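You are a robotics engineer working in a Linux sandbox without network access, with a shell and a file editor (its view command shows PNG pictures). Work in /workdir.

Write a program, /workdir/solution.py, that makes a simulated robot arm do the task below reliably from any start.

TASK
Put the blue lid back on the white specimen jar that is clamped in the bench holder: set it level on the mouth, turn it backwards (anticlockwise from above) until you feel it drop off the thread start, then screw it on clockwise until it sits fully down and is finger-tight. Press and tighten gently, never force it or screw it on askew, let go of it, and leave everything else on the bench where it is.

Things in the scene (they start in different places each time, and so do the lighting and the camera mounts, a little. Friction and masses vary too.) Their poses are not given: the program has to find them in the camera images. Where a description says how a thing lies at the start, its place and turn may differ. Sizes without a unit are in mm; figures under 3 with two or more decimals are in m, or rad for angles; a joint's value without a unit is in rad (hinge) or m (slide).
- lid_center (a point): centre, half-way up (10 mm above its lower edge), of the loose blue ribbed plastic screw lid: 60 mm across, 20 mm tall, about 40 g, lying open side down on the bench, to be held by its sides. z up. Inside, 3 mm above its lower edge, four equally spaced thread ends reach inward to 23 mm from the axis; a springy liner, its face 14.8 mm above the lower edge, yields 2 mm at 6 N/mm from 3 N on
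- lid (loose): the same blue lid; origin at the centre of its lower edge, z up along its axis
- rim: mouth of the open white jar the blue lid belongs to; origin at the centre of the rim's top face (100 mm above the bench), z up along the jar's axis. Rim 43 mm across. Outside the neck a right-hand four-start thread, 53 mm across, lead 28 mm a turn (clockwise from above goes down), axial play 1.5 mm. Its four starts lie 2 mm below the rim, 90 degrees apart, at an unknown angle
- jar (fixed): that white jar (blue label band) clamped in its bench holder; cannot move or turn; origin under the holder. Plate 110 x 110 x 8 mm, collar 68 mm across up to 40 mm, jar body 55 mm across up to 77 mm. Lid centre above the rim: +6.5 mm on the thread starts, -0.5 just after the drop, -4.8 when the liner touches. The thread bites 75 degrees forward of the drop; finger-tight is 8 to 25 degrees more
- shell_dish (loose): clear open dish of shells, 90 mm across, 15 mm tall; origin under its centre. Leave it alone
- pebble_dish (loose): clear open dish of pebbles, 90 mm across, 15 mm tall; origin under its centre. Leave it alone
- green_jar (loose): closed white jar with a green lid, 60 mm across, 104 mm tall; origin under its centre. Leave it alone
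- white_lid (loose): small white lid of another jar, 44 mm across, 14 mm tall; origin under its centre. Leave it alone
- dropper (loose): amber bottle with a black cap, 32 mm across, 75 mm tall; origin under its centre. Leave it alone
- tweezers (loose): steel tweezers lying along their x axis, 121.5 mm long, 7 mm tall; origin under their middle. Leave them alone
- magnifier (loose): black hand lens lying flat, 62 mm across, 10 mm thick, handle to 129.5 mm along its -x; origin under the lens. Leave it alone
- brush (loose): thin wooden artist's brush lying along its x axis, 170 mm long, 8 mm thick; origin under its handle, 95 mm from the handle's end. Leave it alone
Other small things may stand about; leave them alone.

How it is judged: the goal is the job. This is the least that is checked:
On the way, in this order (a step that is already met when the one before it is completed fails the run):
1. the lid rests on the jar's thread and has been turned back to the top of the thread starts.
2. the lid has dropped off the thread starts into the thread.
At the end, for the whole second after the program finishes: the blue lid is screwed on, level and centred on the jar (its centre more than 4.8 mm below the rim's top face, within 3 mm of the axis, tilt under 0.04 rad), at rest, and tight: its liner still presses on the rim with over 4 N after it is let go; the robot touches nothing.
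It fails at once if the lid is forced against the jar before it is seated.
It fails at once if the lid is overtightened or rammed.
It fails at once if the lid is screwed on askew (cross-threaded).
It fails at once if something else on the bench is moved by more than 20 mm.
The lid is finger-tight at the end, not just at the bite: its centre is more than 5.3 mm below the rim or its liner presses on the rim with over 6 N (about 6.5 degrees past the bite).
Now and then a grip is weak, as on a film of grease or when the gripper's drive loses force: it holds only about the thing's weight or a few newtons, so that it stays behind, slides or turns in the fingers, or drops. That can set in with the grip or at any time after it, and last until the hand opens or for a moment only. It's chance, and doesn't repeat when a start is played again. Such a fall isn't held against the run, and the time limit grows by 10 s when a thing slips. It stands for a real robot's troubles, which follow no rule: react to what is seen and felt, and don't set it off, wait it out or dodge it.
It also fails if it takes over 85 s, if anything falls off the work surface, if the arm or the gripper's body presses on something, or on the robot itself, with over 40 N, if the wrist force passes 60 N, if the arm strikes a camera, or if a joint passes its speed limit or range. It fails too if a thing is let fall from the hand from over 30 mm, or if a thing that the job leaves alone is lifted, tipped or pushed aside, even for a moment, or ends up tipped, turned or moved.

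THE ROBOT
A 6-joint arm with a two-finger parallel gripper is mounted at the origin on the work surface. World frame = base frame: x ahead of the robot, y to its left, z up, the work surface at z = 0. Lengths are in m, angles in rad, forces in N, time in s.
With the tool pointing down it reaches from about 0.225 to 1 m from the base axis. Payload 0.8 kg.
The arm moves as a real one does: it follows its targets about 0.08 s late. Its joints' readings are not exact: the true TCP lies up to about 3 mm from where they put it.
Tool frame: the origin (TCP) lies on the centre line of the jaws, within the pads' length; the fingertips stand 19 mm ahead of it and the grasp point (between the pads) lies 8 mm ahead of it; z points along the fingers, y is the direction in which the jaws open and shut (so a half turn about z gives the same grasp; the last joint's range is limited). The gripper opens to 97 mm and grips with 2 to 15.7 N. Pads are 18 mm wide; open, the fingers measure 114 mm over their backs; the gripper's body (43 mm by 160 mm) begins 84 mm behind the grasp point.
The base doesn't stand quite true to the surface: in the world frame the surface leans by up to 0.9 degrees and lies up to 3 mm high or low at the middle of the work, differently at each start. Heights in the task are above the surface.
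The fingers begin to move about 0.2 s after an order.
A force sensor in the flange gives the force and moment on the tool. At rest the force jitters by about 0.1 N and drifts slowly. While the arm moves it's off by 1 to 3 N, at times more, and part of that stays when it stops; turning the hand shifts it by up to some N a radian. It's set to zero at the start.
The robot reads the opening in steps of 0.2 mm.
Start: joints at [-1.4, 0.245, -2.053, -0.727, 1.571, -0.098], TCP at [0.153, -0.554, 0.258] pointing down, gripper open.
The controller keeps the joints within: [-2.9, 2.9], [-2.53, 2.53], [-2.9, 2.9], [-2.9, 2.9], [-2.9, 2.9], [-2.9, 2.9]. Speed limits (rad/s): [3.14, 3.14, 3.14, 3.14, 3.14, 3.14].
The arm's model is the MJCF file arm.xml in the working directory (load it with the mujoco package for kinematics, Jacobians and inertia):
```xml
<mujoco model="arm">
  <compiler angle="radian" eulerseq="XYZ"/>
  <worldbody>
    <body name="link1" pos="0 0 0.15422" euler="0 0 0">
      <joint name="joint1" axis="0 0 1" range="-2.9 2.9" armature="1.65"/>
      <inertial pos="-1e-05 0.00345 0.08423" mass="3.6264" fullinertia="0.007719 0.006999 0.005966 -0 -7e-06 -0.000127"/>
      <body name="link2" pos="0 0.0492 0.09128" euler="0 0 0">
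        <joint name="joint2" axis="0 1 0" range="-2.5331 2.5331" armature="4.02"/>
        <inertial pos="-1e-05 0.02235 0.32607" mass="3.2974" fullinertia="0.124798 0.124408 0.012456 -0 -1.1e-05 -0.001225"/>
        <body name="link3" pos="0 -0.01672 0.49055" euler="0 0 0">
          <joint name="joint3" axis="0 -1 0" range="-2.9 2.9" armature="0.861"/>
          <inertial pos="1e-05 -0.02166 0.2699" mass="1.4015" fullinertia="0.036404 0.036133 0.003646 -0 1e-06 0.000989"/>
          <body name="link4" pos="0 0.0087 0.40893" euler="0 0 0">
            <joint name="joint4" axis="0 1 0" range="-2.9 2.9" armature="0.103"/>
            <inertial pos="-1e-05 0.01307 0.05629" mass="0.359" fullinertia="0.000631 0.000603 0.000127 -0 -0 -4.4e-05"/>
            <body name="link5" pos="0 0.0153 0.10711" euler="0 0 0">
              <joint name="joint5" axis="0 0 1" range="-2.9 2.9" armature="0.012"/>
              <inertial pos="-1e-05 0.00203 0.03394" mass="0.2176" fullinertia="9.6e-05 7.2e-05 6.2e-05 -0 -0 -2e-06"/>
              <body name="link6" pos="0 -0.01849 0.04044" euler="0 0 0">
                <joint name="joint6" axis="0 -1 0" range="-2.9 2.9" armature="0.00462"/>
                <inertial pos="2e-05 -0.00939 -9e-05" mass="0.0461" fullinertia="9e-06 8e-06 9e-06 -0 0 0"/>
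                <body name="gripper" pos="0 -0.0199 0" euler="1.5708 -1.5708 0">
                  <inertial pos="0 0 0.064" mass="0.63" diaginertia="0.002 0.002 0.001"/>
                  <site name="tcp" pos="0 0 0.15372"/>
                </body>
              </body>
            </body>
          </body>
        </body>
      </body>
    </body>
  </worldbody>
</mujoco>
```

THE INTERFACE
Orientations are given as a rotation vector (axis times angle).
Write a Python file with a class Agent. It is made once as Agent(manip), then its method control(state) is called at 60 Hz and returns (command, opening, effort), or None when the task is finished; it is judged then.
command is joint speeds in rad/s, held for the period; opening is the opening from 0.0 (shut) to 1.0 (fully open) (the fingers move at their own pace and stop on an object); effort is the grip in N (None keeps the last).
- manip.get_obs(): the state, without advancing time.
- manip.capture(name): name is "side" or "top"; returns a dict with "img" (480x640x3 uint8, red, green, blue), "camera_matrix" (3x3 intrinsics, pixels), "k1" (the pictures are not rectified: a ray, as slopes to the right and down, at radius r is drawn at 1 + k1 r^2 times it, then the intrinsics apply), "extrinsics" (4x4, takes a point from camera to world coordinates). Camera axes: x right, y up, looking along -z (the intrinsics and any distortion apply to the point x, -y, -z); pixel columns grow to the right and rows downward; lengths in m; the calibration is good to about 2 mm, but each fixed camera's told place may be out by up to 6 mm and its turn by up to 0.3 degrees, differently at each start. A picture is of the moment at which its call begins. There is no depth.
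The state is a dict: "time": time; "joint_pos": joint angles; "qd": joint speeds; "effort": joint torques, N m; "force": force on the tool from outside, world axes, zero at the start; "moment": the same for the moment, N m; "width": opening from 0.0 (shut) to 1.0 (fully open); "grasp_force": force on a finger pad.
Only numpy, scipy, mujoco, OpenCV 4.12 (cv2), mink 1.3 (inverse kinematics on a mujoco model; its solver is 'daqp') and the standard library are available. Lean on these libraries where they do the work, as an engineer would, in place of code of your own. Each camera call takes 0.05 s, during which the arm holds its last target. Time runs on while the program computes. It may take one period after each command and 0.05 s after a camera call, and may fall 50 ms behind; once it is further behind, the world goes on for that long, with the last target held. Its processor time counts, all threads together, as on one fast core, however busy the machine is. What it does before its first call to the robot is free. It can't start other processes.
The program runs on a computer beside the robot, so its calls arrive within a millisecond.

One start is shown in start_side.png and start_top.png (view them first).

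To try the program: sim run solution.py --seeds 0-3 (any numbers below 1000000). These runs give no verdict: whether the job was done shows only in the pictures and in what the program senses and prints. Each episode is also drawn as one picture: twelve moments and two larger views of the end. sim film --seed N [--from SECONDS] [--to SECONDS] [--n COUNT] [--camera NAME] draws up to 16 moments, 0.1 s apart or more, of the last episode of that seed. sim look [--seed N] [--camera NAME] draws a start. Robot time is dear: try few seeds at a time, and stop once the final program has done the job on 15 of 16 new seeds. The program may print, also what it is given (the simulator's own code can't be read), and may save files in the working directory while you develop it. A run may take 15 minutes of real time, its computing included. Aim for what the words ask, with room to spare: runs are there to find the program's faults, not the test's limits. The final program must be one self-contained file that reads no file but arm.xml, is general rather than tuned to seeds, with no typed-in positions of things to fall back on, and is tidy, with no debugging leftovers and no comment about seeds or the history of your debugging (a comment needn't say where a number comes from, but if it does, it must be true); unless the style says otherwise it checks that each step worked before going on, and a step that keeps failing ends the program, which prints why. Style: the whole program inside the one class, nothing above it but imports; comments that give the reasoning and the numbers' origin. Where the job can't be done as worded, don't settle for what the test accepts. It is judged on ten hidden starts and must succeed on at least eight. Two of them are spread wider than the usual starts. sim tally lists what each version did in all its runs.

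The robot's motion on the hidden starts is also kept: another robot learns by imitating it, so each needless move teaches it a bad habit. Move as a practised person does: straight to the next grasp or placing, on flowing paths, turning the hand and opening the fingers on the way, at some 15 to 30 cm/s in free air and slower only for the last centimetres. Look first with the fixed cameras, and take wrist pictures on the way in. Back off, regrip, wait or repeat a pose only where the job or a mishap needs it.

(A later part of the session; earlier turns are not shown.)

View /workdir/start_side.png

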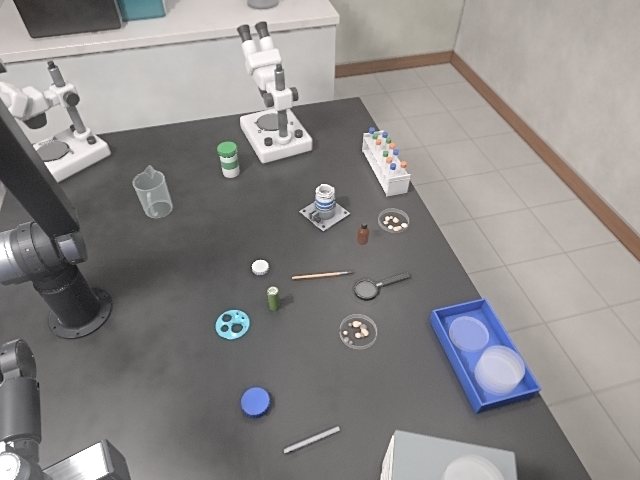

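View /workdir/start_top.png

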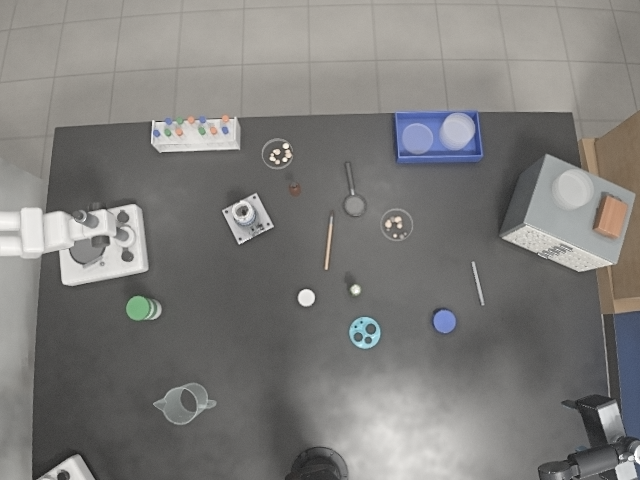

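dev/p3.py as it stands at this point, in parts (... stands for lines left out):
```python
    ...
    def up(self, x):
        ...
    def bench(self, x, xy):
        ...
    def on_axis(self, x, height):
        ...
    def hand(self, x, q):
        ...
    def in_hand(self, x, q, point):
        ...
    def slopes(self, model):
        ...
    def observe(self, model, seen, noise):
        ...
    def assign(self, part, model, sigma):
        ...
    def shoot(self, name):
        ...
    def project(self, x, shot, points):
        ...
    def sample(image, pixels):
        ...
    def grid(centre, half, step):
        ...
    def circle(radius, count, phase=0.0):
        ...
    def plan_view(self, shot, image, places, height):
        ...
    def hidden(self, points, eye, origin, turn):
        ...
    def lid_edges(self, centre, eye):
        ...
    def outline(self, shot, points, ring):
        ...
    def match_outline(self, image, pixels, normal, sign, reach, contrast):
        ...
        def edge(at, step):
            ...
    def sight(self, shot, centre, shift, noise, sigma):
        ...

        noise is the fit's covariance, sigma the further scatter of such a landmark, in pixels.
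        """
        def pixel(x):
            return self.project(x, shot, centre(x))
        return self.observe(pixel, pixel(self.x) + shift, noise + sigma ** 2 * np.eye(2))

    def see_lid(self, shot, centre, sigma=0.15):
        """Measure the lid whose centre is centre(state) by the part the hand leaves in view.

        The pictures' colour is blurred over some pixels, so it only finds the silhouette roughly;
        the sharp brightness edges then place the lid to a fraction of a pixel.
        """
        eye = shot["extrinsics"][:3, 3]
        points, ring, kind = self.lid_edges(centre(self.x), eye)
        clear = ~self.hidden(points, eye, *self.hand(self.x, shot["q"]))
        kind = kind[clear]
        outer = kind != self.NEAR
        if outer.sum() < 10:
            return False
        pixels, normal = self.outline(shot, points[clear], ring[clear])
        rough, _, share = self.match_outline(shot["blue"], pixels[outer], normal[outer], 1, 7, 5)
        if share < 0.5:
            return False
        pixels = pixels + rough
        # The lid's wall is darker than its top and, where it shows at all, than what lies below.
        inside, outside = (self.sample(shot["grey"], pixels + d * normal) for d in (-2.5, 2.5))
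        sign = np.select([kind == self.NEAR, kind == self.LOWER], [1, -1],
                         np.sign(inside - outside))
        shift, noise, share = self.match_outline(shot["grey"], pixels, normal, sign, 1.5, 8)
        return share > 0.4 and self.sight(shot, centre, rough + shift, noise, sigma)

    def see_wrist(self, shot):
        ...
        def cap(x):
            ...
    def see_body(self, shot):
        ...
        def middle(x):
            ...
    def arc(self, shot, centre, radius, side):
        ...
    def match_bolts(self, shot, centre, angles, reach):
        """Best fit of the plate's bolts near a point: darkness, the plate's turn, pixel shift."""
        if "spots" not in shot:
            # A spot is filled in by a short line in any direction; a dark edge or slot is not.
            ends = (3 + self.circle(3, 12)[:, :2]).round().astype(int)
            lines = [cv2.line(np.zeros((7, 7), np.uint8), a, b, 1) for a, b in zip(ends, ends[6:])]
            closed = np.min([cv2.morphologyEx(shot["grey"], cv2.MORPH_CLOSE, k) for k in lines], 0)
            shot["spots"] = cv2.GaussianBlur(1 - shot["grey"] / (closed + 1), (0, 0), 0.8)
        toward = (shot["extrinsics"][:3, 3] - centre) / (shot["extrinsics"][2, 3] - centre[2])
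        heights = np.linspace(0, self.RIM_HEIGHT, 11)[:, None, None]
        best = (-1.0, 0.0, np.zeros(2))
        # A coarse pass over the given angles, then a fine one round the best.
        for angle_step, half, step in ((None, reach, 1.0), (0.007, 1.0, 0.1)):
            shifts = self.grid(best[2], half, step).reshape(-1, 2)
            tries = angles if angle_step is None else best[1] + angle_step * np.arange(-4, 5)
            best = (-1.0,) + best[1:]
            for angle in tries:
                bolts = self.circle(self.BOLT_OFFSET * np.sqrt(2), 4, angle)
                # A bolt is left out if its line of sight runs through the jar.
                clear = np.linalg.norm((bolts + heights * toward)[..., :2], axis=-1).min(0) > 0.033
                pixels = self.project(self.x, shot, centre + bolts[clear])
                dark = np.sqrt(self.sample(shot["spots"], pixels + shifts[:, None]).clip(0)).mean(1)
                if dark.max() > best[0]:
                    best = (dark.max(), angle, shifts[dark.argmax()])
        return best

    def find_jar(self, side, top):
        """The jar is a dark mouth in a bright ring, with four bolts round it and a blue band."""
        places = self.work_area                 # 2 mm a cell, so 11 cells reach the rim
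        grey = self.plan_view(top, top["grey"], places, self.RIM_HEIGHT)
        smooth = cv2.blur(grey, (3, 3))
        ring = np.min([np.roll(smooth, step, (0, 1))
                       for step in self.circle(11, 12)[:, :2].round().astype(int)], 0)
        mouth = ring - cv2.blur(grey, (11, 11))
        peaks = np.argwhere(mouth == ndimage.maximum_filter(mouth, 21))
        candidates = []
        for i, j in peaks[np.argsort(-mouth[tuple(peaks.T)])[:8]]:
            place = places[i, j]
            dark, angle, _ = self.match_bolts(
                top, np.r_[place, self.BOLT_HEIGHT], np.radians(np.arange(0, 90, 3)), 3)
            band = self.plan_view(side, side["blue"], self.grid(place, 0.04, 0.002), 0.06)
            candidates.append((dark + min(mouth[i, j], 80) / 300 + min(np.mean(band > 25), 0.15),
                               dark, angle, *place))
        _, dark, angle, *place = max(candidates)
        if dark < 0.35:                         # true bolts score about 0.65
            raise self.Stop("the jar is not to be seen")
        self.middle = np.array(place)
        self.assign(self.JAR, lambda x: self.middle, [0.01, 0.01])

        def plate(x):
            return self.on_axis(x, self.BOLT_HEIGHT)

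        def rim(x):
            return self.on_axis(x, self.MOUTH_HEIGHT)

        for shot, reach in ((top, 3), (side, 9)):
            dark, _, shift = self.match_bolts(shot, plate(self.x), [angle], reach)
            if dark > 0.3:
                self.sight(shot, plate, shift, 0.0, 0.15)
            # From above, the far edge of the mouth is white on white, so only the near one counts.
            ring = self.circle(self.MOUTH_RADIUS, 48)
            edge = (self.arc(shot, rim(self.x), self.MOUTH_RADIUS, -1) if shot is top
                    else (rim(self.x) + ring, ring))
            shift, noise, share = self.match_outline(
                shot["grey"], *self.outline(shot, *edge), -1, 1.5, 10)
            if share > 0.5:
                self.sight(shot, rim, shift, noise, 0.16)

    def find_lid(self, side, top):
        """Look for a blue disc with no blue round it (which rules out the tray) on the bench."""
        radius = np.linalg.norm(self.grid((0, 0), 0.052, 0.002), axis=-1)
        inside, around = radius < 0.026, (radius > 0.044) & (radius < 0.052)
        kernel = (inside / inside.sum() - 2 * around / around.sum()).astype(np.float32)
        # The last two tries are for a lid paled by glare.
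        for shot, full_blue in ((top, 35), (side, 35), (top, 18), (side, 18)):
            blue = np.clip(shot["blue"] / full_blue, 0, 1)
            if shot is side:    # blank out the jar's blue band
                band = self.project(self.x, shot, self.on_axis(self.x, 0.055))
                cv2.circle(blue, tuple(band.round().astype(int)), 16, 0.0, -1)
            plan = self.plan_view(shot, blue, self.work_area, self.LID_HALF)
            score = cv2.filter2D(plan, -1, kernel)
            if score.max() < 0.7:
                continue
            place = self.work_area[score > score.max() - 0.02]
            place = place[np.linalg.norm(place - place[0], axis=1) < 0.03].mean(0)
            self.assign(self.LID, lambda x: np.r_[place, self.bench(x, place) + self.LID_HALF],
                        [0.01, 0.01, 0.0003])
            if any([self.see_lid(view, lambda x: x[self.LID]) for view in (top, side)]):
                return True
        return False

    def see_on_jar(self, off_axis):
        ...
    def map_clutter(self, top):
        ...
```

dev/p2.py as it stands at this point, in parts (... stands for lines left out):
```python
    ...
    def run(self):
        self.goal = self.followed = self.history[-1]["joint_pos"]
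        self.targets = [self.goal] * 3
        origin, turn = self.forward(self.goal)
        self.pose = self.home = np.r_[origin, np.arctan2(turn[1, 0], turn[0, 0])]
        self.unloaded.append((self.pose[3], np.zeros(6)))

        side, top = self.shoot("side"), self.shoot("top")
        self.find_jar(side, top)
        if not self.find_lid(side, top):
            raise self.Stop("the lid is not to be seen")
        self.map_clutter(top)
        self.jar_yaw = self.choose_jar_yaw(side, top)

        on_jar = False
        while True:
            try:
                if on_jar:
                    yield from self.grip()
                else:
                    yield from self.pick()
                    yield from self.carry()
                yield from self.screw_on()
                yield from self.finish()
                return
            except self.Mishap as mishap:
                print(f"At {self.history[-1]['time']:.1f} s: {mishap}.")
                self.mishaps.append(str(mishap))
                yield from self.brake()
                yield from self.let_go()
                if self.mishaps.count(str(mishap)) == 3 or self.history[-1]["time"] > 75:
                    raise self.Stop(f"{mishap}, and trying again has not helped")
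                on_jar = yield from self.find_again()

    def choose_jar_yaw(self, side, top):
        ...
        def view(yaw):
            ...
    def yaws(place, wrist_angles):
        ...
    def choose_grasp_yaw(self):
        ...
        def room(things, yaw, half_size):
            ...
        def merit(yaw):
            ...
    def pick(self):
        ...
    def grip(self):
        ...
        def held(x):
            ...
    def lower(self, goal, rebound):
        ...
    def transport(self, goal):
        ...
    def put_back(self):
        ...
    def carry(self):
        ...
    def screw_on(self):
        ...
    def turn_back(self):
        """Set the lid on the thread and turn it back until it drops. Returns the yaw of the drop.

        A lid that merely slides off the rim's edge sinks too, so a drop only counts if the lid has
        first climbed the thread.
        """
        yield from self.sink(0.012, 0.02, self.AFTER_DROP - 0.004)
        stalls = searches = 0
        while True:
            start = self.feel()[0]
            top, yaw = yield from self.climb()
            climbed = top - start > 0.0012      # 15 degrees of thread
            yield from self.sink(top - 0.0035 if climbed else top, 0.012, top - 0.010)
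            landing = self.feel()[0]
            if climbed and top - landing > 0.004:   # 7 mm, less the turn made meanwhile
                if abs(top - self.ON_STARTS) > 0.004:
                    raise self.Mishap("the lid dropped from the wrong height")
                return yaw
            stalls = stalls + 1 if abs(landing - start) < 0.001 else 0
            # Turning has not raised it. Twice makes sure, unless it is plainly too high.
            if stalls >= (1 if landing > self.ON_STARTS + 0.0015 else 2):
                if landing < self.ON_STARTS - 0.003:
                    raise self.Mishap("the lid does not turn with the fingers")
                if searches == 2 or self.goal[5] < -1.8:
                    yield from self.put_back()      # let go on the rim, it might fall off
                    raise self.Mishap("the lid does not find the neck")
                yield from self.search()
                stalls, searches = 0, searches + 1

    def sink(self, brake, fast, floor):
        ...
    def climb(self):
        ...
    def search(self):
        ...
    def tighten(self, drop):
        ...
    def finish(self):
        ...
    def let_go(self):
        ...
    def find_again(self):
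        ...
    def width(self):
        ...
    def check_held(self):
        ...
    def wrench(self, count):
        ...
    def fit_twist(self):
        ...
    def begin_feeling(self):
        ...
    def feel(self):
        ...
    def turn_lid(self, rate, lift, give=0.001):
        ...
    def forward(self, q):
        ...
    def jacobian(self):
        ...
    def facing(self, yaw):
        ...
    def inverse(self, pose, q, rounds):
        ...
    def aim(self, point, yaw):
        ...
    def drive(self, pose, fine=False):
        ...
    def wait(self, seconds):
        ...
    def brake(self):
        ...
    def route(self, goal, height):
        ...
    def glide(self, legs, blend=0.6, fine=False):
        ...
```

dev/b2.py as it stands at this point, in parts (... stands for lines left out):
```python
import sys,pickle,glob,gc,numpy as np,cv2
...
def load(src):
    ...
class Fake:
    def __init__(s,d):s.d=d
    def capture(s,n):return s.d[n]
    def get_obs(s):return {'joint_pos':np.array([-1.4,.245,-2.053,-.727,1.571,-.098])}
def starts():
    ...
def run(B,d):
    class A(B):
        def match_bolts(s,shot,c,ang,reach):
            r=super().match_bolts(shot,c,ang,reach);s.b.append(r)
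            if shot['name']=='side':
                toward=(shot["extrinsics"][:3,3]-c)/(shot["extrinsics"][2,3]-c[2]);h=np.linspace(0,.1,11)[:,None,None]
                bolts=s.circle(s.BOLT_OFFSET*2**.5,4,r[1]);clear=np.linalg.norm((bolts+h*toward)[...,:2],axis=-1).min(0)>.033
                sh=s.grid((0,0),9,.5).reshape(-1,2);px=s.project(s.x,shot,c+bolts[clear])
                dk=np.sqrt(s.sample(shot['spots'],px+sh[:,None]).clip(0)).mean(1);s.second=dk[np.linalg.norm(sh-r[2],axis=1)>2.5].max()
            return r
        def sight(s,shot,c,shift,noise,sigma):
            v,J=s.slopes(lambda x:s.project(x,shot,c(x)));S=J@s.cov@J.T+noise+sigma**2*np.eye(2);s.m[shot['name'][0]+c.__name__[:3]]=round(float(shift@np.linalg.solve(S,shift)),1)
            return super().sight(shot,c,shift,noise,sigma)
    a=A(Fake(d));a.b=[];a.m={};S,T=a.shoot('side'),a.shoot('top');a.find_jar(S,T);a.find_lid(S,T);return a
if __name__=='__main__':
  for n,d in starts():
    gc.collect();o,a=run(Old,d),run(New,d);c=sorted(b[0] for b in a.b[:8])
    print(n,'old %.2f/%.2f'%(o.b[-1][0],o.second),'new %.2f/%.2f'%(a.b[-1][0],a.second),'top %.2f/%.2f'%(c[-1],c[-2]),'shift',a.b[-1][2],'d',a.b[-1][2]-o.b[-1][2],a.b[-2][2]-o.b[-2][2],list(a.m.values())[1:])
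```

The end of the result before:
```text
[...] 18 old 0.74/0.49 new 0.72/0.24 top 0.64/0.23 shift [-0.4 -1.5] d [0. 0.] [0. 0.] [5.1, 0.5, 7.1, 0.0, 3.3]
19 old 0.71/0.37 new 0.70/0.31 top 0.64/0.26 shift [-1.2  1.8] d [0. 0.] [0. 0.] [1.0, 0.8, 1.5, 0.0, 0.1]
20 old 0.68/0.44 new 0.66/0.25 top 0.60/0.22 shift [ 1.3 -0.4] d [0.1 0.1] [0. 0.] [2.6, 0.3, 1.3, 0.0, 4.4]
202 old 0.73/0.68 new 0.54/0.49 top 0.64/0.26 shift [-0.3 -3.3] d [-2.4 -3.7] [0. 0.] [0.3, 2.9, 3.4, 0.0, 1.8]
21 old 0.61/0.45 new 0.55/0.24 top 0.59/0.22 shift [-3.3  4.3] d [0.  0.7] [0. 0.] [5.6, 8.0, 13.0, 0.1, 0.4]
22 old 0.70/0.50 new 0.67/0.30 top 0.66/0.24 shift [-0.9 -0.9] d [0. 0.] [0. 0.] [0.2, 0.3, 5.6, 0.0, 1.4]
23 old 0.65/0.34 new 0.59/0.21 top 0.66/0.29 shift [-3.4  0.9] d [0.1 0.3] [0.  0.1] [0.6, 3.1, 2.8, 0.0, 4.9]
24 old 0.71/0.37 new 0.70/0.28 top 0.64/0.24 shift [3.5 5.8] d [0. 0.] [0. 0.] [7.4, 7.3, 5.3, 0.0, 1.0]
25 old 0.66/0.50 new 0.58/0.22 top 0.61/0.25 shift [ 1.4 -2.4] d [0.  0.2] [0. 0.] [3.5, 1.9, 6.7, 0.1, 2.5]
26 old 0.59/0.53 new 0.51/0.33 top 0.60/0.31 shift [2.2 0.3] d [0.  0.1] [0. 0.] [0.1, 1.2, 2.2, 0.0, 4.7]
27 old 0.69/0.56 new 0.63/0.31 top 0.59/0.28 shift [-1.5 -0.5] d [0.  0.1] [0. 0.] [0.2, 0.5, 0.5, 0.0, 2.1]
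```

```bash
cd /workdir && cat > dev/b3.py <<'P'
import sys;sys.path.insert(0,'dev')
from b2 import *
C=[]
for n,d in starts():
    gc.collect()
    class A(New):
        def match_bolts(s,shot,c,ang,reach):
            r=super().match_bolts(shot,c,ang,reach)
            if shot['name']=='side':
                toward=(shot["extrinsics"][:3,3]-c)/(shot["extrinsics"][2,3]-c[2]);h=np.linspace(0,.1,11)[:,None,None]
                bolts=s.circle(s.BOLT_OFFSET*2**.5,4,ang[0]);clear=np.linalg.norm((bolts+h*toward)[...,:2],axis=-1).min(0)>.033
                px=s.project(s.x,shot,c+bolts[clear]);u=px.mean(0).round().astype(int)-60
                C.append((n,shot['grey'][u[1]:u[1]+120,u[0]:u[0]+120].copy(),px-u,r[2],shot['img'][u[1]:u[1]+120,u[0]:u[0]+120,::-1].copy()))
            return r
    a=A(Fake(d));a.find_jar(a.shoot('side'),a.shoot('top'))
pickle.dump(C,open('dev/bolts.pk','wb'))
P
python dev/b3.py; cat > dev/b4.py <<'P'
import sys;sys.path.insert(0,'dev')
from b2 import *
C=pickle.load(open('dev/bolts.pk','rb'));a=New
def lines(g,r):
    ends=(r+a.circle(r,12)[:,:2]).round().astype(int)
    return np.min([cv2.morphologyEx(g,cv2.MORPH_CLOSE,cv2.line(np.zeros((2*r+1,)*2,np.uint8),p,q,1)) for p,q in zip(ends,ends[6:])],0)
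def ring(g,r):
    k=np.zeros((2*r+1,)*2,np.uint8);cv2.circle(k,(r,r),r,1);return cv2.erode(g,k)
G=lambda x:cv2.GaussianBlur(x.clip(0),(0,0),.8)
V={'l3 ratio':lambda g:G(1-g/(lines(g,3)+1)),'l3 abs':lambda g:G((lines(g,3)-g)/255),'l2 abs':lambda g:G((lines(g,2)-g)/255),'l4 abs':lambda g:G((lines(g,4)-g)/255),
'l3 white':lambda g:G((lines(g,3)-g)/255*(lines(g,3)/255)**2),'l2 white':lambda g:G((lines(g,2)-g)/255*(lines(g,2)/255)**2),'r2':lambda g:G((ring(g,2)-g)/255),'r3':lambda g:G((ring(g,3)-g)/255)}
sh=a.grid((0,0),9,.5).reshape(-1,2)
for k,f in V.items():
    R=[]
    for n,g,px,ref,_ in C:
        dk=np.sqrt(a.sample(f(g),px+sh[:,None]).clip(0)).mean(1);far=np.linalg.norm(sh-ref,axis=1)>2.5
        R.append((dk[far].max()/dk[~far].max(),dk[~far].max(),n))
    R.sort(reverse=True);print(k,[(round(float(r),2),n) for r,_,n in R[:5]],'median %.2f'%np.median([r[0] for r in R]),'minscore %.2f med %.2f'%(min(r[1] for r in R),np.median([r[1] for r in R])))
P
python dev/b4.py
```

```text
l3 ratio [(1.01, '202'), (0.9, '679566'), (0.82, '13'), (0.81, '197736'), (0.8, '582157')] median 0.54 minscore 0.45 med 0.61
l3 abs [(0.68, '202'), (0.67, '582157'), (0.6, '26'), (0.59, '170200'), (0.58, '596818')] median 0.47 minscore 0.33 med 0.52
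l2 abs [(0.58, '202'), (0.58, '596818'), (0.56, '170200'), (0.56, '611488'), (0.55, '208162')] median 0.44 minscore 0.32 med 0.51
l4 abs [(0.72, '582157'), (0.7, '654124'), (0.68, '202'), (0.65, '583328'), (0.64, '26')] median 0.47 minscore 0.33 med 0.51
l3 white [(0.58, '170200'), (0.58, '596818'), (0.56, '611488'), (0.55, '208162'), (0.54, '582157')] median 0.45 minscore 0.17 med 0.37
l2 white [(0.6, '596818'), (0.57, '170200'), (0.56, '611488'), (0.55, '208162'), (0.55, '199803')] median 0.43 minscore 0.17 med 0.35
r2 [(0.99, '567657'), (0.98, '567792'), (0.97, '15'), (0.93, '22'), (0.93, '170200')] median 0.54 minscore 0.06 med 0.13
r3 [(0.5, '626183'), (0.47, '679566'), (0.46, '197736'), (0.46, '583328'), (0.45, '170200')] median 0.32 minscore 0.15 med 0.27
/workdir/dev/b4.py:11: RuntimeWarning: overflow encountered in square
  'l3 white':lambda g:G((lines(g,3)-g)/255*(lines(g,3)/255)**2),'l2 white':lambda g:G((lines(g,2)-g)/255*(lines(g,2)/255)**2),'r2':lambda g:G((ring(g,2)-g)/255),'r3':lambda g:G((ring(g,3)-g)/255)}
```

```bash
cd /workdir && python - <<'P'
exec(open('dev/sub.py').read())
sub('dev/p3.py',
("""            ends = (3 + self.circle(3, 12)[:, :2]).round().astype(int)
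            lines = [cv2.line(np.zeros((7, 7), np.uint8), a, b, 1) for a, b in zip(ends, ends[6:])]
""","""            ends = (2 + self.circle(2, 12)[:, :2]).round().astype(int)
            lines = [cv2.line(np.zeros((5, 5), np.uint8), a, b, 1) for a, b in zip(ends, ends[6:])]
"""),
('cv2.GaussianBlur(1 - shot["grey"] / (closed + 1), (0, 0), 0.8)','cv2.GaussianBlur((closed - shot["grey"]) / 255, (0, 0), 0.8)'),
('''        """The jar is a dark mouth in a bright ring, with four bolts round it and a blue band."""
''','''        """Place the jar roughly, and return its plate's turn.

        It is a dark mouth in a bright ring, with four bolts round it and a blue band.
        """
'''),
("""        self.assign(self.JAR, lambda x: self.middle, [0.01, 0.01])

        def plate(x):""","""        self.assign(self.JAR, lambda x: self.middle, [0.01, 0.01])
        return angle

    def see_jar(self, side, top, angle):
        \"\"\"Measure the jar by its plate's bolts and its mouth.\"\"\"
        def plate(x):"""),
("def see_lid(self, shot, centre, sigma=0.15):","def see_lid(self, shot, centre, sigma=0.15, reach=7):"),
("""        rough, _, share = self.match_outline(shot["blue"], pixels[outer], normal[outer], 1, 7, 5)
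""","""        rough, _, share = self.match_outline(
            shot["blue"], pixels[outer], normal[outer], 1, reach, 5)
"""),
("self.see_lid(view, lambda x: x[self.LID]) for view","self.see_lid(view, lambda x: x[self.LID], reach=11) for view"),
)
sub('dev/p2.py',
("""        self.find_jar(side, top)
        if not self.find_lid(side, top):
            raise self.Stop("the lid is not to be seen")
""","""        plate_turn = self.find_jar(side, top)
        if not self.find_lid(side, top):
            raise self.Stop("the lid is not to be seen")
        # The unmistakable lid has tied the cameras together, so a false match here is refused.
        self.see_jar(side, top, plate_turn)
"""),
("""                if abs(top - self.ON_STARTS) > 0.004:
                    raise self.Mishap("the lid dropped from the wrong height")
""","""                # If the same is felt again with a new grip, it is the cameras' height that is out.
                odd = "the lid dropped from the wrong height"
                if abs(top - self.ON_STARTS) > 0.004 and odd not in self.mishaps:
                    raise self.Mishap(odd)
"""))
sub('dev/b2.py',("a.find_jar(S,T);a.find_lid(S,T);return a","g=a.find_jar(S,T);a.find_lid(S,T);g is None or a.see_jar(S,T,g);return a"),
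("'shift',a.b[-1][2],'d',a.b[-1][2]-o.b[-1][2],a.b[-2][2]-o.b[-2][2],list(a.m.values())[1:]","'shift',a.b[-1][2],'d',1e3*(a.x[23:28]-o.x[23:28]),list(a.m.values())"))
P
timeout 900 python dev/b2.py
```

```text
169779 old 0.67/0.61 new 0.58/0.17 top 0.52/0.16 shift [-0.3 -0.4] d [ 0.3  0.2  0.2  0.1 -0.1] [0.0, 1.6, 0.0, 0.5, 0.6, 4.4]
170200 old 0.67/0.43 new 0.47/0.26 top 0.51/0.08 shift [0.2 1. ] d [-0.2  0.4 -0.4  0.3  0.2] [0.0, 3.7, 0.3, 1.0, 0.5, 8.3]
197736 old 0.58/0.58 new 0.51/0.19 top 0.54/0.12 shift [ 0.1 -0.3] d [-0.1  0.1 -0.1 -0.  -0.3] [0.0, 0.3, 0.0, 0.4, 0.3, 0.6]
199387 old 0.60/0.44 new 0.36/0.11 top 0.55/0.13 shift [-1.2 -0.6] d [ 0.3  0.2  0.2  0.3 -0.1] [0.0, 0.4, 0.1, 2.9, 5.8, 3.4]
199480 old 0.73/0.47 new 0.62/0.23 top 0.52/0.13 shift [1.3 1.1] d [ 0.   0.1 -0.  -0.2  0.3] [0.0, 1.0, 0.0, 2.4, 3.5, 1.5]
199803 old 0.72/0.61 new 0.63/0.29 top 0.51/0.13 shift [-0.8 -0.2] d [ 0.1  1.3 -0.   0.6  0.7] [0.0, 0.4, 0.2, 3.7, 1.8, 5.4]
206373 old 0.68/0.49 new 0.45/0.14 top 0.56/0.19 shift [0.4 0. ] d [-0.1 -0.3 -0.2 -0.3  0.2] [0.0, 2.4, 0.5, 1.3, 0.9, 1.1]
207514 old 0.71/0.49 new 0.58/0.24 top 0.54/0.10 shift [-0.2  0.2] d [ 0.1 -0.   0.1 -0.3  0.3] [0.0, 1.3, 0.1, 1.2, 0.2, 0.3]
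208042 old 0.64/0.51 new 0.51/0.11 top 0.57/0.18 shift [0.1 0.4] d [-0.  -0.1  0.  -0.   0.2] [0.0, 0.1, 0.1, 0.3, 0.4, 0.2]
208162 old 0.69/0.52 new 0.60/0.29 top 0.51/0.10 shift [ 0.6 -0.3] d [ 0.8  0.7  0.9  0.6 -0.4] [0.0, 4.5, 0.3, 4.5, 2.3, 1.1]
214549 old 0.61/0.45 new 0.41/0.14 top 0.49/0.08 shift [ 0.  -0.7] d [ 0.1 -0.1  0.1 -0.2 -0.1] [0.0, 1.6, 0.0, 1.4, 1.5, 3.8]
215102 old 0.62/0.42 new 0.46/0.10 top 0.51/0.10 shift [-0.3 -0.1] d [-0.2  0.1 -0.1  0.1 -0. ] [0.0, 1.6, 0.2, 0.6, 0.2, 0.4]
567657 old 0.77/0.48 new 0.55/0.24 top 0.57/0.08 shift [0.8 1.3] d [ 0.4  0.2  0.3  0.8 -0.7] [0.0, 2.5, 0.1, 4.4, 2.1, 12.0]
567703 old 0.57/0.40 new 0.34/0.09 top 0.54/0.10 shift [0.5 0.1] d [ 0.1  0.6  0.1  0.4 -0.3] [0.0, 5.7, 0.2, 1.9, 0.8, 0.0]
567792 old 0.73/0.46 new 0.57/0.31 top 0.56/0.09 shift [ 0.6 -0.6] d [0.3 0.4 0.1 0.2 0.2] [0.0, 1.3, 0.3, 1.5, 1.0, 5.5]
568084 old 0.61/0.52 new 0.47/0.14 top 0.55/0.14 shift [-0.1  0.1] d [ 0.  -0.7 -0.1 -0.2  1.2] [0.0, 0.3, 0.0, 2.2, 0.0, 1.0]
582157 old 0.64/0.57 new 0.42/0.15 top 0.58/0.14 shift [-0.6 -0.1] d [ 0.2 -0.1  0.1 -0.1 -0.1] [0.0, 0.4, 0.1, 1.7, 1.0, 6.6]
582624 old 0.64/0.39 new 0.50/0.12 top 0.53/0.13 shift [0.2 0. ] d [ 0.1  0.4  0.   0.2 -0.3] [0.0, 0.2, 0.2, 3.8, 0.3, 0.6]
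583328 old 0.58/0.55 new 0.29/0.09 top 0.53/0.10 shift [-0.5  0.1] d [ 0.4  1.7  0.2  0.7 -2.8] [0.0, 3.0, 0.2, 2.0, 0.2]
583440 old 0.75/0.51 new 0.61/0.26 top 0.50/0.15 shift [ 0.1 -0.3] d [ 0.4  0.2  0.   0.7 -0.8] [0.0, 0.0, 0.2, 0.4, 0.1, 1.6]
596435 old 0.64/0.45 new 0.46/0.09 top 0.58/0.10 shift [-0.3 -1.8] d [-0.1 -0.3 -0.2 -0.1  0.1] [0.0, 1.3, 0.3, 0.2, 4.0, 0.4]
596818 old 0.77/0.45 new 0.64/0.37 top 0.56/0.16 shift [-0.5 -2.1] d [ 0.1 -0.3  0.1 -0.4  0.3] [0.0, 3.2, 0.0, 5.5, 4.1, 4.9]
597234 old 0.73/0.51 new 0.62/0.25 top 0.54/0.15 shift [-0.1 -0.4] d [ 0.   0.7 -0.1  0.6 -0.3] [0.0, 3.5, 0.5, 3.9, 0.3, 2.1]
597737 old 0.66/0.51 new 0.45/0.16 top 0.54/0.10 shift [-0.8 -0.5] d [-0.2 -0.6 -0.1 -0.3  0.7] [0.0, 2.6, 0.3, 0.0, 3.5, 0.9]
610724 old 0.64/0.48 new 0.39/0.08 top 0.52/0.09 shift [0.8 0.1] d [-0.   0.5 -0.1  0.4 -0.3] [0.0, 3.4, 0.1, 3.0, 1.6, 3.5]
611203 old 0.62/0.51 new 0.43/0.10 top 0.54/0.09 shift [-0.6 -0.3] d [ 0.3 -0.   0.1 -0.1  0.2] [0.0, 1.6, 0.1, 2.1, 1.5, 1.3]
611488 old 0.72/0.61 new 0.55/0.29 top 0.47/0.10 shift [0.5 0.2] d [0.2 0.4 0.  0.3 0.1] [0.0, 1.6, 0.0, 2.1, 0.6, 13.0]
612367 old 0.74/0.42 new 0.59/0.26 top 0.55/0.09 shift [1.6 0.9] d [-0.4  0.1 -0.5  0.4 -0.1] [0.0, 3.4, 0.2, 1.3, 3.1, 4.7]
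625138 old 0.64/0.53 new 0.50/0.16 top 0.51/0.13 shift [-0.3 -0.3] d [-0.3 -0.   0.   0.1  0.2] [0.0, 1.8, 0.1, 0.1, 0.4, 7.6]
625892 old 0.57/0.41 new 0.35/0.14 top 0.52/0.17 shift [-0.3 -1.7] d [ 0.   1.5 -0.2  0.4 -3. ] [0.0, 1.8, 0.0, 4.6, 4.8, 4.6]
626183 old 0.68/0.54 new 0.46/0.21 top 0.48/0.10 shift [0.5 1.4] d [-0.2 -0.1 -0.3  0.1 -0.1] [0.0, 2.2, 0.7, 0.4, 1.8, 6.2]
627297 old 0.69/0.44 new 0.52/0.12 top 0.57/0.19 shift [ 0.  -0.1] d [ 0.  -0.  -0.1 -0.   0.3] [0.0, 0.2, 0.3, 3.2, 0.0, 0.5]
639565 old 0.63/0.50 new 0.46/0.17 top 0.58/0.16 shift [-0.2  0.7] d [ 0.  -0.6  0.1 -0.2  1.1] [0.0, 0.2, 0.0, 5.3, 1.0, 1.5]
639992 old 0.69/0.55 new 0.48/0.16 top 0.52/0.19 shift [-0.7  0.4] d [-0.2  0.1 -0.  -0.  -0.3] [0.0, 2.9, 0.1, 0.7, 3.4, 1.0]
640665 old 0.65/0.51 new 0.45/0.14 top 0.53/0.20 shift [-0.3 -0.1] d [-0.2  0.2 -0.4  0.2 -0.3] [0.0, 3.3, 0.2, 2.2, 0.3, 0.7]
642027 old 0.73/0.52 new 0.58/0.21 top 0.53/0.17 shift [-0.4  0.5] d [-0.   0.3  0.3  0.1  0.1] [0.0, 0.1, 0.2, 4.3, 2.2, 3.0]
653719 old 0.67/0.41 new 0.53/0.24 top 0.55/0.14 shift [-0.8  0.1] d [ 0.6  0.2  0.7  0.5 -0.4] [0.0, 8.7, 0.3, 4.7, 1.6, 1.5]
654124 old 0.64/0.57 new 0.48/0.15 top 0.47/0.24 shift [-0.2  0.4] d [ 0.3 -0.2 -0.4  0.   0.3] [0.0, 0.3, 0.1, 0.9, 0.9, 2.4]
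654994 old 0.68/0.55 new 0.51/0.16 top 0.53/0.13 shift [-0.4  0. ] d [ 0.1  0.3  0.1  0.2 -0.5] [0.0, 0.1, 0.2, 2.6, 0.6, 0.5]
656616 old 0.64/0.51 new 0.43/0.15 top 0.50/0.08 shift [-0.5 -0.5] d [ 0.1 -0.2  0.3 -0.   0.6] [0.0, 0.7, 0.2, 1.5, 1.1, 6.7]
667708 old 0.67/0.42 new 0.52/0.22 top 0.52/0.07 shift [-1.  0.] d [-0.3  1.5  0.1  0.9  0.1] [0.0, 0.1, 0.2, 4.3, 6.9, 0.4]
667713 old 0.73/0.46 new 0.62/0.27 top 0.57/0.10 shift [-0.1 -0.5] d [ 0.1 -0.1 -0.  -0.1  0.2] [0.0, 1.0, 0.0, 2.1, 0.4, 0.9]
669093 old 0.72/0.53 new 0.58/0.27 top 0.47/0.11 shift [-0.2  0.8] d [-0.1  0.2  0.1  0.   0.2] [0.0, 0.9, 0.2, 5.4, 1.2, 9.0]
671012 old 0.66/0.44 new 0.43/0.13 top 0.49/0.10 shift [-0.1 -0.1] d [-0.1  0.1  0.3 -0.   0.3] [0.0, 0.3, 0.1, 3.3, 0.1, 0.2]
679566 old 0.59/0.56 new 0.48/0.15 top 0.48/0.14 shift [0.2 1. ] d [ 0.3 -1.8 -2.9 -4.9  2.5] [0.0, 4.2, 0.4, 2.5, 1.1, 10.1]
680730 old 0.62/0.51 new 0.57/0.22 top 0.52/0.09 shift [-0.3 -0.8] d [ 0.4 -0.3  0.3 -0.  -0.3] [0.0, 3.5, 0.1, 1.0, 0.9, 10.0]
681001 old 0.74/0.42 new 0.65/0.29 top 0.58/0.09 shift [ 0.1 -0.3] d [-0.4 -0.1 -0.5 -0.2  0.2] [0.0, 2.1, 0.1, 2.8, 0.3, 0.0]
682818 old 0.65/0.54 new 0.52/0.14 top 0.53/0.10 shift [ 0.3 -0.4] d [-0.3 -0.5  0.1 -0.2  0.6] [0.0, 3.6, 0.2, 7.7, 0.5, 1.0]
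12 old 0.79/0.47 new 0.71/0.28 top 0.58/0.10 shift [ 1.6 -1.1] d [0.1 0.1 0.1 0.  0.1] [0.0, 1.0, 0.0, 0.4, 5.6, 1.9]
13 old 0.61/0.57 new 0.61/0.32 top 0.50/0.15 shift [-0.1  0.8] d [ 0.7  0.4  0.8  0.8 -0.3] [0.0, 3.9, 0.3, 1.0, 4.1, 20.7]
14 old 0.75/0.44 new 0.62/0.30 top 0.51/0.14 shift [ 0.1 -0.1] d [-0.   0.2  0.   0.3 -0.2] [0.0, 1.5, 0.0, 0.1, 0.1, 0.3]
15 old 0.62/0.47 new 0.33/0.11 top 0.55/0.14 shift [-0.1 -0.3] d [0.  0.  0.1 0.  0.1] [0.0, 0.8, 0.1, 1.8, 0.2, 0.7]
16 old 0.76/0.40 new 0.58/0.25 top 0.60/0.29 shift [ 0.4 -0.5] d [-0.3 -0.1 -0.3 -0.1 -0. ] [0.0, 1.4, 0.2, 1.0, 0.8, 0.4]
17 old 0.67/0.55 new 0.56/0.18 top 0.52/0.16 shift [ 0.2 -0.5] d [-0.2 -0.3 -0.1  0.1  1.2] [0.0, 2.8, 0.1, 1.6, 0.7, 8.3]
18 old 0.74/0.49 new 0.56/0.24 top 0.56/0.09 shift [0.5 0.7] d [ 0.4  0.2  0.2  0.5 -0.3] [0.0, 1.5, 0.2, 3.4, 1.0, 8.9]
19 old 0.71/0.37 new 0.62/0.28 top 0.56/0.12 shift [0.2 0.5] d [ 0.2  0.2  0.3  0.3 -0.2] [0.0, 0.9, 0.1, 0.7, 0.7, 1.2]
20 old 0.68/0.44 new 0.55/0.22 top 0.52/0.10 shift [-0.1 -1.6] d [-0.1 -0.3 -0.2 -0.5  0.4] [0.0, 0.5, 0.1, 2.7, 5.4, 0.3]
202 old 0.73/0.68 new 0.54/0.24 top 0.55/0.12 shift [ 0.5 -0.5] d [-2.5  1.9 -3.3  2.9  4.4] [0.0, 3.0, 0.1, 0.1, 1.6, 4.1]
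21 old 0.61/0.45 new 0.43/0.10 top 0.52/0.09 shift [-0.7  0.4] d [ 0.2  0.1  0.4  0.1 -0. ] [0.0, 3.1, 0.4, 8.1, 1.8, 8.3]
22 old 0.70/0.50 new 0.51/0.24 top 0.51/0.13 shift [ 0.6 -0.1] d [ 0.2 -0.1  0.4  0.6 -1. ] [0.0, 0.4, 0.2, 1.6, 1.0, 3.9]
23 old 0.65/0.34 new 0.52/0.13 top 0.60/0.20 shift [-1.6  0.6] d [ 0.  -1.   0.2 -0.4  2. ] [0.0, 0.9, 0.3, 0.4, 7.9, 3.3]
24 old 0.71/0.37 new 0.67/0.30 top 0.52/0.08 shift [0.5 0.9] d [-0.1  1.1 -0.2  0.6  0.4] [0.0, 4.2, 0.3, 9.7, 1.6, 4.6]
25 old 0.66/0.50 new 0.50/0.19 top 0.51/0.17 shift [ 0.7 -0.6] d [-0.4  0.   0.1 -0.1 -0. ] [0.0, 2.0, 0.3, 2.9, 2.1, 7.1]
26 old 0.59/0.53 new 0.41/0.14 top 0.50/0.16 shift [-0.8  0. ] d [-0.1 -0.1 -0.3 -0.   0.2] [0.0, 2.1, 0.4, 0.2, 1.9, 5.0]
27 old 0.69/0.56 new 0.51/0.15 top 0.51/0.15 shift [-0.6  0.4] d [ 0.1 -0.3  0.1 -0.3  0.1] [0.0, 0.4, 0.0, 0.2, 2.3, 0.1]
```

```bash
cd /workdir && python - <<'P'
exec(open('dev/sub.py').read())
sub('dev/p3.py',("if dark < 0.35:                         # true bolts score about 0.65","if dark < 0.3:                          # true bolts score about 0.5"),("if dark > 0.3:","if dark > 0.2:"))
P
cat > dev/b5.py <<'P'
import sys;sys.path.insert(0,'dev')
from b2 import *
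def rep(B,d):
    f=Fake({});a=B(f);sh=d['shots'];L=d['log']
    def S_(s):
        f.d={s['name']:s};r=a.shoot(s['name']);r['q']=s['q'];return r
    S,T=S_(sh[0]),S_(sh[1]);g=a.find_jar(S,T);a.find_lid(S,T);g is None or a.see_jar(S,T,g)
    for s in sh:
        if s['tag'].startswith('pick'):(a.see_wrist if s['name']=='top' else a.see_body)(S_(s))
    q=[x for x in L if x['tag'].startswith('carry')][0]['joint_pos']
    def held(x):o,R=a.hand(x,q);return R.T@(x[a.LID]-o)*[1,0,1]
    a.assign(a.HELD,held,[.0005,.0003,.0005])
    H=[s for s in sh if s['tag'].startswith('carry')];S,T=S_(H[0]),S_(H[1]);a.see_wrist(T);a.see_body(S)
    a.see_lid(S,lambda x:a.in_hand(x,S['q'],x[a.HELD]));a.see_lid(T,lambda x:a.in_hand(x,T['q'],x[a.HELD]),.35)
    rel=lambda q:(a.in_hand(a.x,q,a.x[a.HELD])-a.on_axis(a.x,.1))*1e3
    C=[x for x in L if x['tag']=='climb' and x['feel'][2]>1.2];top=rel(C[-1]['joint_pos'])[2]
    return np.r_[np.mean([rel(x['joint_pos'])[:2] for x in L if x['tag']=='tighten'],0),top-6.5]
R=[]
for n in [*range(0,17),24,26,27]:
    gc.collect();d=pickle.load(open(f'dev/logs/s{n}.pkl','rb'));sh=d['shots'];L=d['log']
    for s in sh[2:]:s['tag']=[x['tag'] for x in L if x['time']<s['t']-1e-6][-1]
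    try:R.append(np.r_[rep(Old,d),rep(New,d)]);print(n,R[-1])
    except Exception as e:print(n,repr(e))
np.set_printoptions(precision=2);print(np.mean(R,0),np.std(R,0))
P
timeout 900 python dev/b5.py
```

```text
0 IndexError('list index out of range')
1 IndexError('list index out of range')
2 [-0.6 -1.5  0.6 -0.6 -1.5  0.5]
3 [ 0.4  0.1 -1.1  0.7 -0.2 -0.6]
4 [ 0.3  0.2 -0.1  0.3  0.3 -0.2]
5 [ 0.4 -0.3 -1.   0.4 -0.3 -0.8]
6 [ 0.3  0.6 -0.5  0.3  0.6 -0.5]
7 [-0.5  0.6 -1.4 -0.6  0.5 -1.2]
8 [ 0.2  1.2 -1.9  0.2  1.2 -1.7]
9 [ 0.2 -0.7  1.3  0.2 -0.8  1.3]
10 [ 0.4 -2.2 -0.9  0.3 -2.2 -0.8]
11 [ 0.6  1.5 -2.   0.6  1.4 -2. ]
12 [-2.7 -1.5  0.6 -2.7 -1.5  0.6]
13 [ 0.4 -0.3 -1.   0.4 -0.1 -1.3]
14 [-0.1 -0.7 -0.5 -0.2 -0.7 -0.5]
15 [-0.9 -1.6  1.1 -0.9 -1.6  1.3]
16 [-0.9  0.   2.1 -0.8  0.1  2.1]
24 [ 0.1 -0.6 -1.1  0.  -0.8 -0.9]
26 [-0.1  0.8 -1.6 -0.2  0.8 -1.5]
27 [-0.2  1.  -2.1 -0.2  1.  -2.1]
[-0.16 -0.18 -0.53 -0.15 -0.22 -0.47] [0.77 1.03 1.19 0.77 1.03 1.16]
```

```bash
cd /workdir && cat dev/p1.py dev/p2.py dev/p3.py > solution.py; awk 'length>100{print FNR": "$0}' solution.py; tail -c 50 solution.py | xxd | tail -1; sim run solution.py --seeds 202,204-207
```

```text
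seed 202: ran (19.02 s, 0.12 s of it while the program computed)
  peaks (forces smoothed over 0.04 s; joint_speed as a share of its limit): {'wrist_N': 5.27, 'joint_speed': 0.28}
  printed:
    Tight after 92 degrees forward, at 0.15 N m.
    Let go; the lid's centre is seen 5.1 mm below the rim.
seed 204: ran (18.05 s, 0.05 s of it while the program computed)
  peaks (forces smoothed over 0.04 s; joint_speed as a share of its limit): {'wrist_N': 3.93, 'joint_speed': 0.51}
  printed:
    Tight after 92 degrees forward, at 0.15 N m.
    Let go; the lid's centre is seen 5.9 mm below the rim.
seed 205: ran (20.18 s)
  peaks (forces smoothed over 0.04 s; joint_speed as a share of its limit): {'wrist_N': 5.5, 'joint_speed': 0.6}
  printed:
    Tight after 91 degrees forward, at 0.15 N m.
    Let go; the lid's centre is seen 4.8 mm below the rim.
seed 206: ran (19.15 s, 0.08 s of it while the program computed)
  peaks (forces smoothed over 0.04 s; joint_speed as a share of its limit): {'wrist_N': 8.02, 'joint_speed': 0.24}
  printed:
    Tight after 88 degrees forward, at 0.18 N m.
    Let go; the lid's centre is seen 5.6 mm below the rim.
seed 207: ran (19.46 s, 0.12 s of it while the program computed)
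  peaks (forces smoothed over 0.04 s; joint_speed as a share of its limit): {'wrist_N': 5.43, 'joint_speed': 0.34}
  printed:
    Tight after 91 degrees forward, at 0.15 N m.
    Let go; the lid's centre is seen 5.2 mm below the rim.
seed 202 drawn, picture: /workdir/pics/film_97_202.png
seed 204 drawn, picture: /workdir/pics/film_97_204.png
seed 205 drawn, picture: /workdir/pics/film_97_205.png
seed 206 drawn, picture: /workdir/pics/film_97_206.png
seed 207 drawn, picture: /workdir/pics/film_97_207.png
5 run
bash: xxd: command not found
```

```bash
cd /workdir && sim run solution.py --seeds 208-213
```

View /workdir/pics/film_97_205.png

```text
seed 208: ran (20.14 s, 0.09 s of it while the program computed)
  peaks (forces smoothed over 0.04 s; joint_speed as a share of its limit): {'wrist_N': 5.79, 'joint_speed': 0.25}
  printed:
    Tight after 90 degrees forward, at 0.16 N m.
    Let go; the lid's centre is seen 5.8 mm below the rim.
seed 209: ran (21.67 s, 0.07 s of it while the program computed)
  peaks (forces smoothed over 0.04 s; joint_speed as a share of its limit): {'wrist_N': 5.18, 'joint_speed': 0.24}
  printed:
    Tight after 89 degrees forward, at 0.17 N m.
    Let go; the lid's centre is seen 5.5 mm below the rim.
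seed 210: ran (23.43 s)
  peaks (forces smoothed over 0.04 s; joint_speed as a share of its limit): {'wrist_N': 4.64, 'joint_speed': 0.28}
  printed:
    Tight after 93 degrees forward, at 0.14 N m.
    Let go; the lid's centre is seen 6.1 mm below the rim.
seed 211: ran (20.27 s, 0.12 s of it while the program computed)
  peaks (forces smoothed over 0.04 s; joint_speed as a share of its limit): {'wrist_N': 6.01, 'joint_speed': 0.26}
  printed:
    Tight after 93 degrees forward, at 0.14 N m.
    Let go; the lid's centre is seen 5.3 mm below the rim.
seed 212: ran (19.28 s, 0.07 s of it while the program computed)
  peaks (forces smoothed over 0.04 s; joint_speed as a share of its limit): {'wrist_N': 6.64, 'joint_speed': 0.28}
  printed:
    Tight after 90 degrees forward, at 0.17 N m.
    Let go; the lid's centre is seen 5.4 mm below the rim.
seed 213: ran (26.92 s, 0.07 s of it while the program computed)
  peaks (forces smoothed over 0.04 s; joint_speed as a share of its limit): {'wrist_N': 7.1, 'joint_speed': 0.47}
  printed:
    At 16.0 s: the lid slides in the fingers.
    Tight after 92 degrees forward, at 0.14 N m.
    Let go; the lid's centre is seen 4.9 mm below the rim.
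seed 208 drawn, picture: /workdir/pics/film_103_208.png
seed 209 drawn, picture: /workdir/pics/film_103_209.png
seed 210 drawn, picture: /workdir/pics/film_103_210.png
seed 211 drawn, picture: /workdir/pics/film_103_211.png
seed 212 drawn, picture: /workdir/pics/film_103_212.png
seed 213 drawn, picture: /workdir/pics/film_103_213.png
6 run
```

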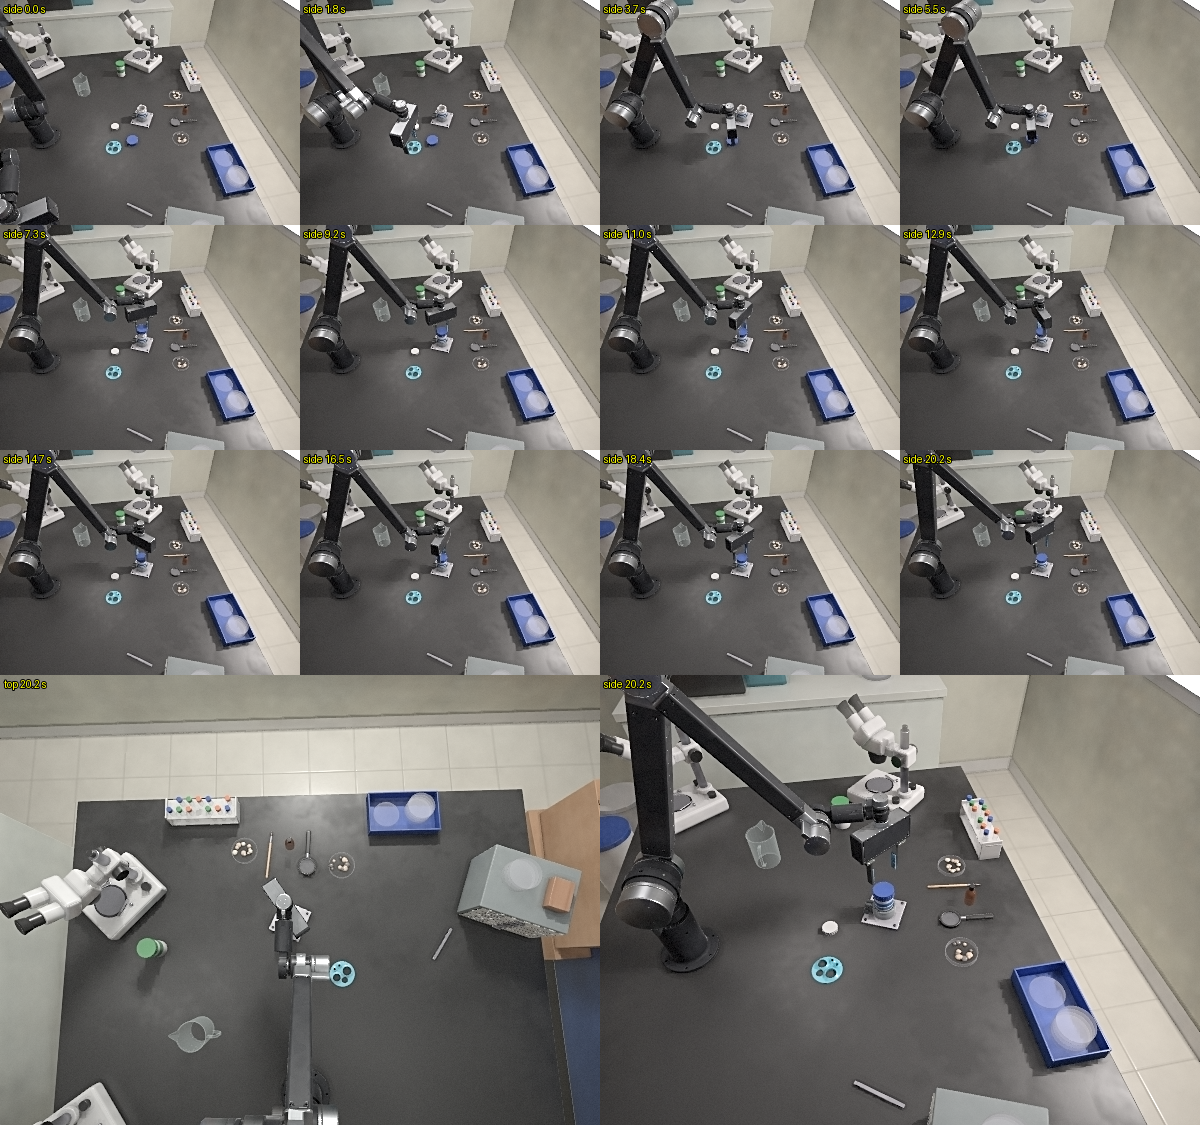

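```bash
cd /workdir && sim run solution.py --seeds 214-219; sim tally | tail -4
```

View /workdir/pics/film_103_213.png

```text
seed 214: ran (20.26 s, 0.07 s of it while the program computed)
  peaks (forces smoothed over 0.04 s; joint_speed as a share of its limit): {'wrist_N': 5.0, 'joint_speed': 0.24}
  printed:
    Tight after 92 degrees forward, at 0.15 N m.
    Let go; the lid's centre is seen 5.6 mm below the rim.
seed 215: ran (18.26 s, 0.07 s of it while the program computed)
  peaks (forces smoothed over 0.04 s; joint_speed as a share of its limit): {'wrist_N': 5.47, 'joint_speed': 0.33}
  printed:
    Tight after 92 degrees forward, at 0.15 N m.
    Let go; the lid's centre is seen 5.5 mm below the rim.
seed 216: ran (20.13 s, 0.1 s of it while the program computed)
  peaks (forces smoothed over 0.04 s; joint_speed as a share of its limit): {'wrist_N': 5.06, 'joint_speed': 0.24}
  printed:
    Tight after 93 degrees forward, at 0.13 N m.
    Let go; the lid's centre is seen 5.9 mm below the rim.
seed 217: ran (20.73 s, 0.05 s of it while the program computed)
  peaks (forces smoothed over 0.04 s; joint_speed as a share of its limit): {'wrist_N': 4.7, 'joint_speed': 0.24}
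  printed:
    Tight after 91 degrees forward, at 0.15 N m.
    Let go; the lid's centre is seen 6.8 mm below the rim.
seed 218: ran (18.82 s, 0.11 s of it while the program computed)
  peaks (forces smoothed over 0.04 s; joint_speed as a share of its limit): {'wrist_N': 4.87, 'joint_speed': 0.29}
  printed:
    Tight after 91 degrees forward, at 0.15 N m.
    Let go; the lid's centre is seen 5.7 mm below the rim.
seed 219: ran (18.95 s, 0.08 s of it while the program computed)
  peaks (forces smoothed over 0.04 s; joint_speed as a share of its limit): {'wrist_N': 5.83, 'joint_speed': 0.26}
  printed:
    Tight after 91 degrees forward, at 0.16 N m.
    Let go; the lid's centre is seen 5.0 mm below the rim.
seed 214 drawn, picture: /workdir/pics/film_109_214.png
seed 215 drawn, picture: /workdir/pics/film_109_215.png
seed 216 drawn, picture: /workdir/pics/film_109_216.png
seed 217 drawn, picture: /workdir/pics/film_109_217.png
seed 218 drawn, picture: /workdir/pics/film_109_218.png
seed 219 drawn, picture: /workdir/pics/film_109_219.png
6 run
version 19, dev/logged.py: 3 runs, on seeds 25-27; peak wrist force 8 N, highest fall 0 mm, largest shift of a thing to be left alone 0 mm
version 20, solution.py: 4 runs, on seeds 200-203; peak wrist force 20 N, highest fall 1 mm, largest shift of a thing to be left alone 0 mm
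version 21, dev/logged.py: 1 runs, on seeds 202; peak wrist force 16 N, highest fall 0 mm, largest shift of a thing to be left alone 0 mm
version 22, solution.py as it stands: 17 runs, on seeds 202,204-219; peak wrist force 8 N, highest fall 0 mm, largest shift of a thing to be left alone 0 mm
```

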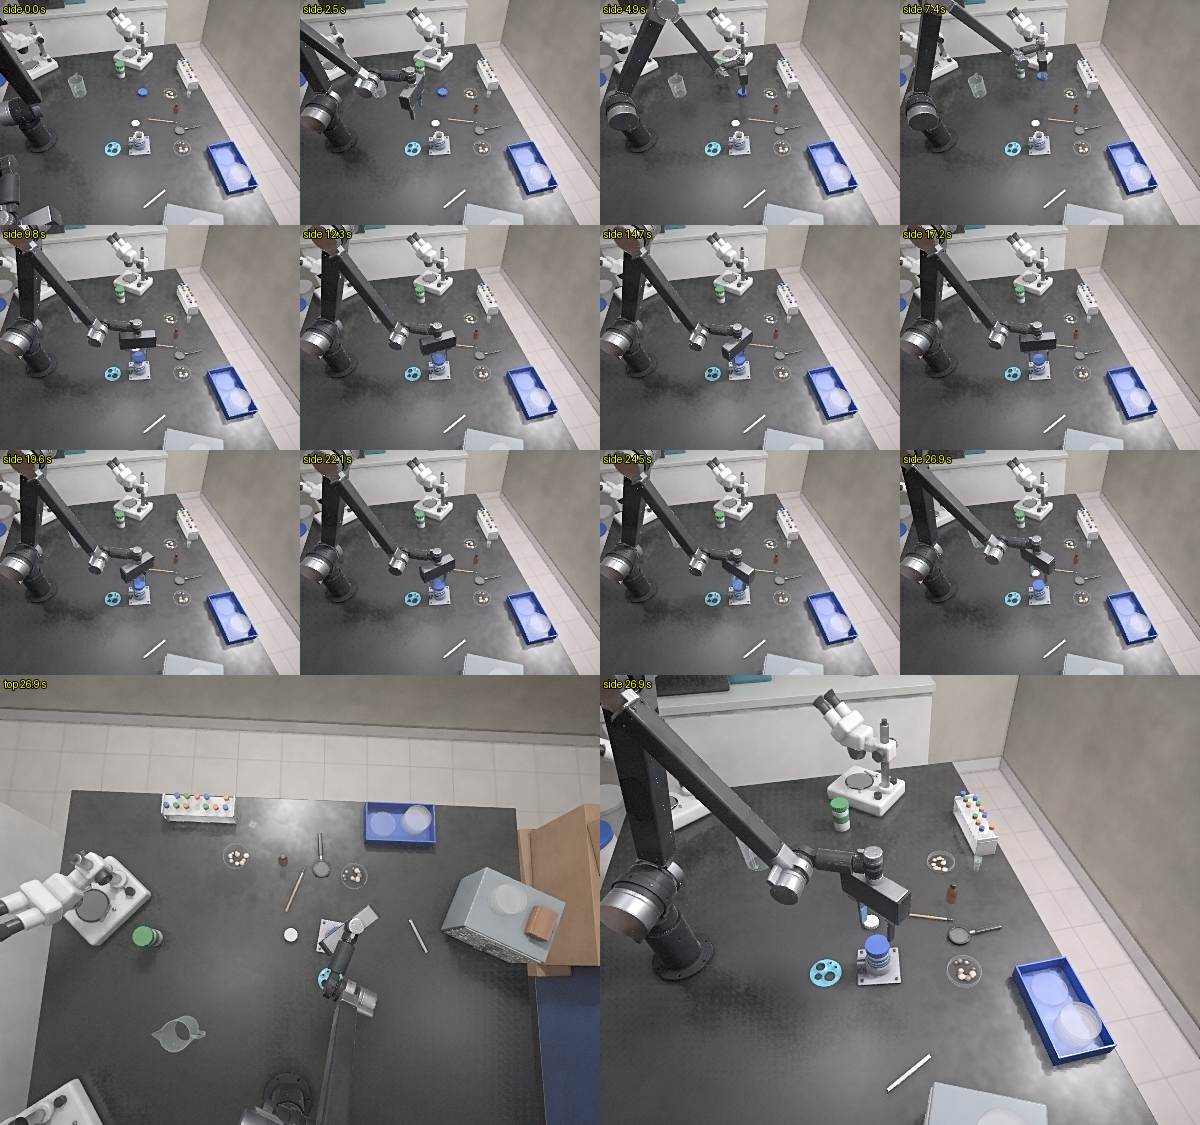

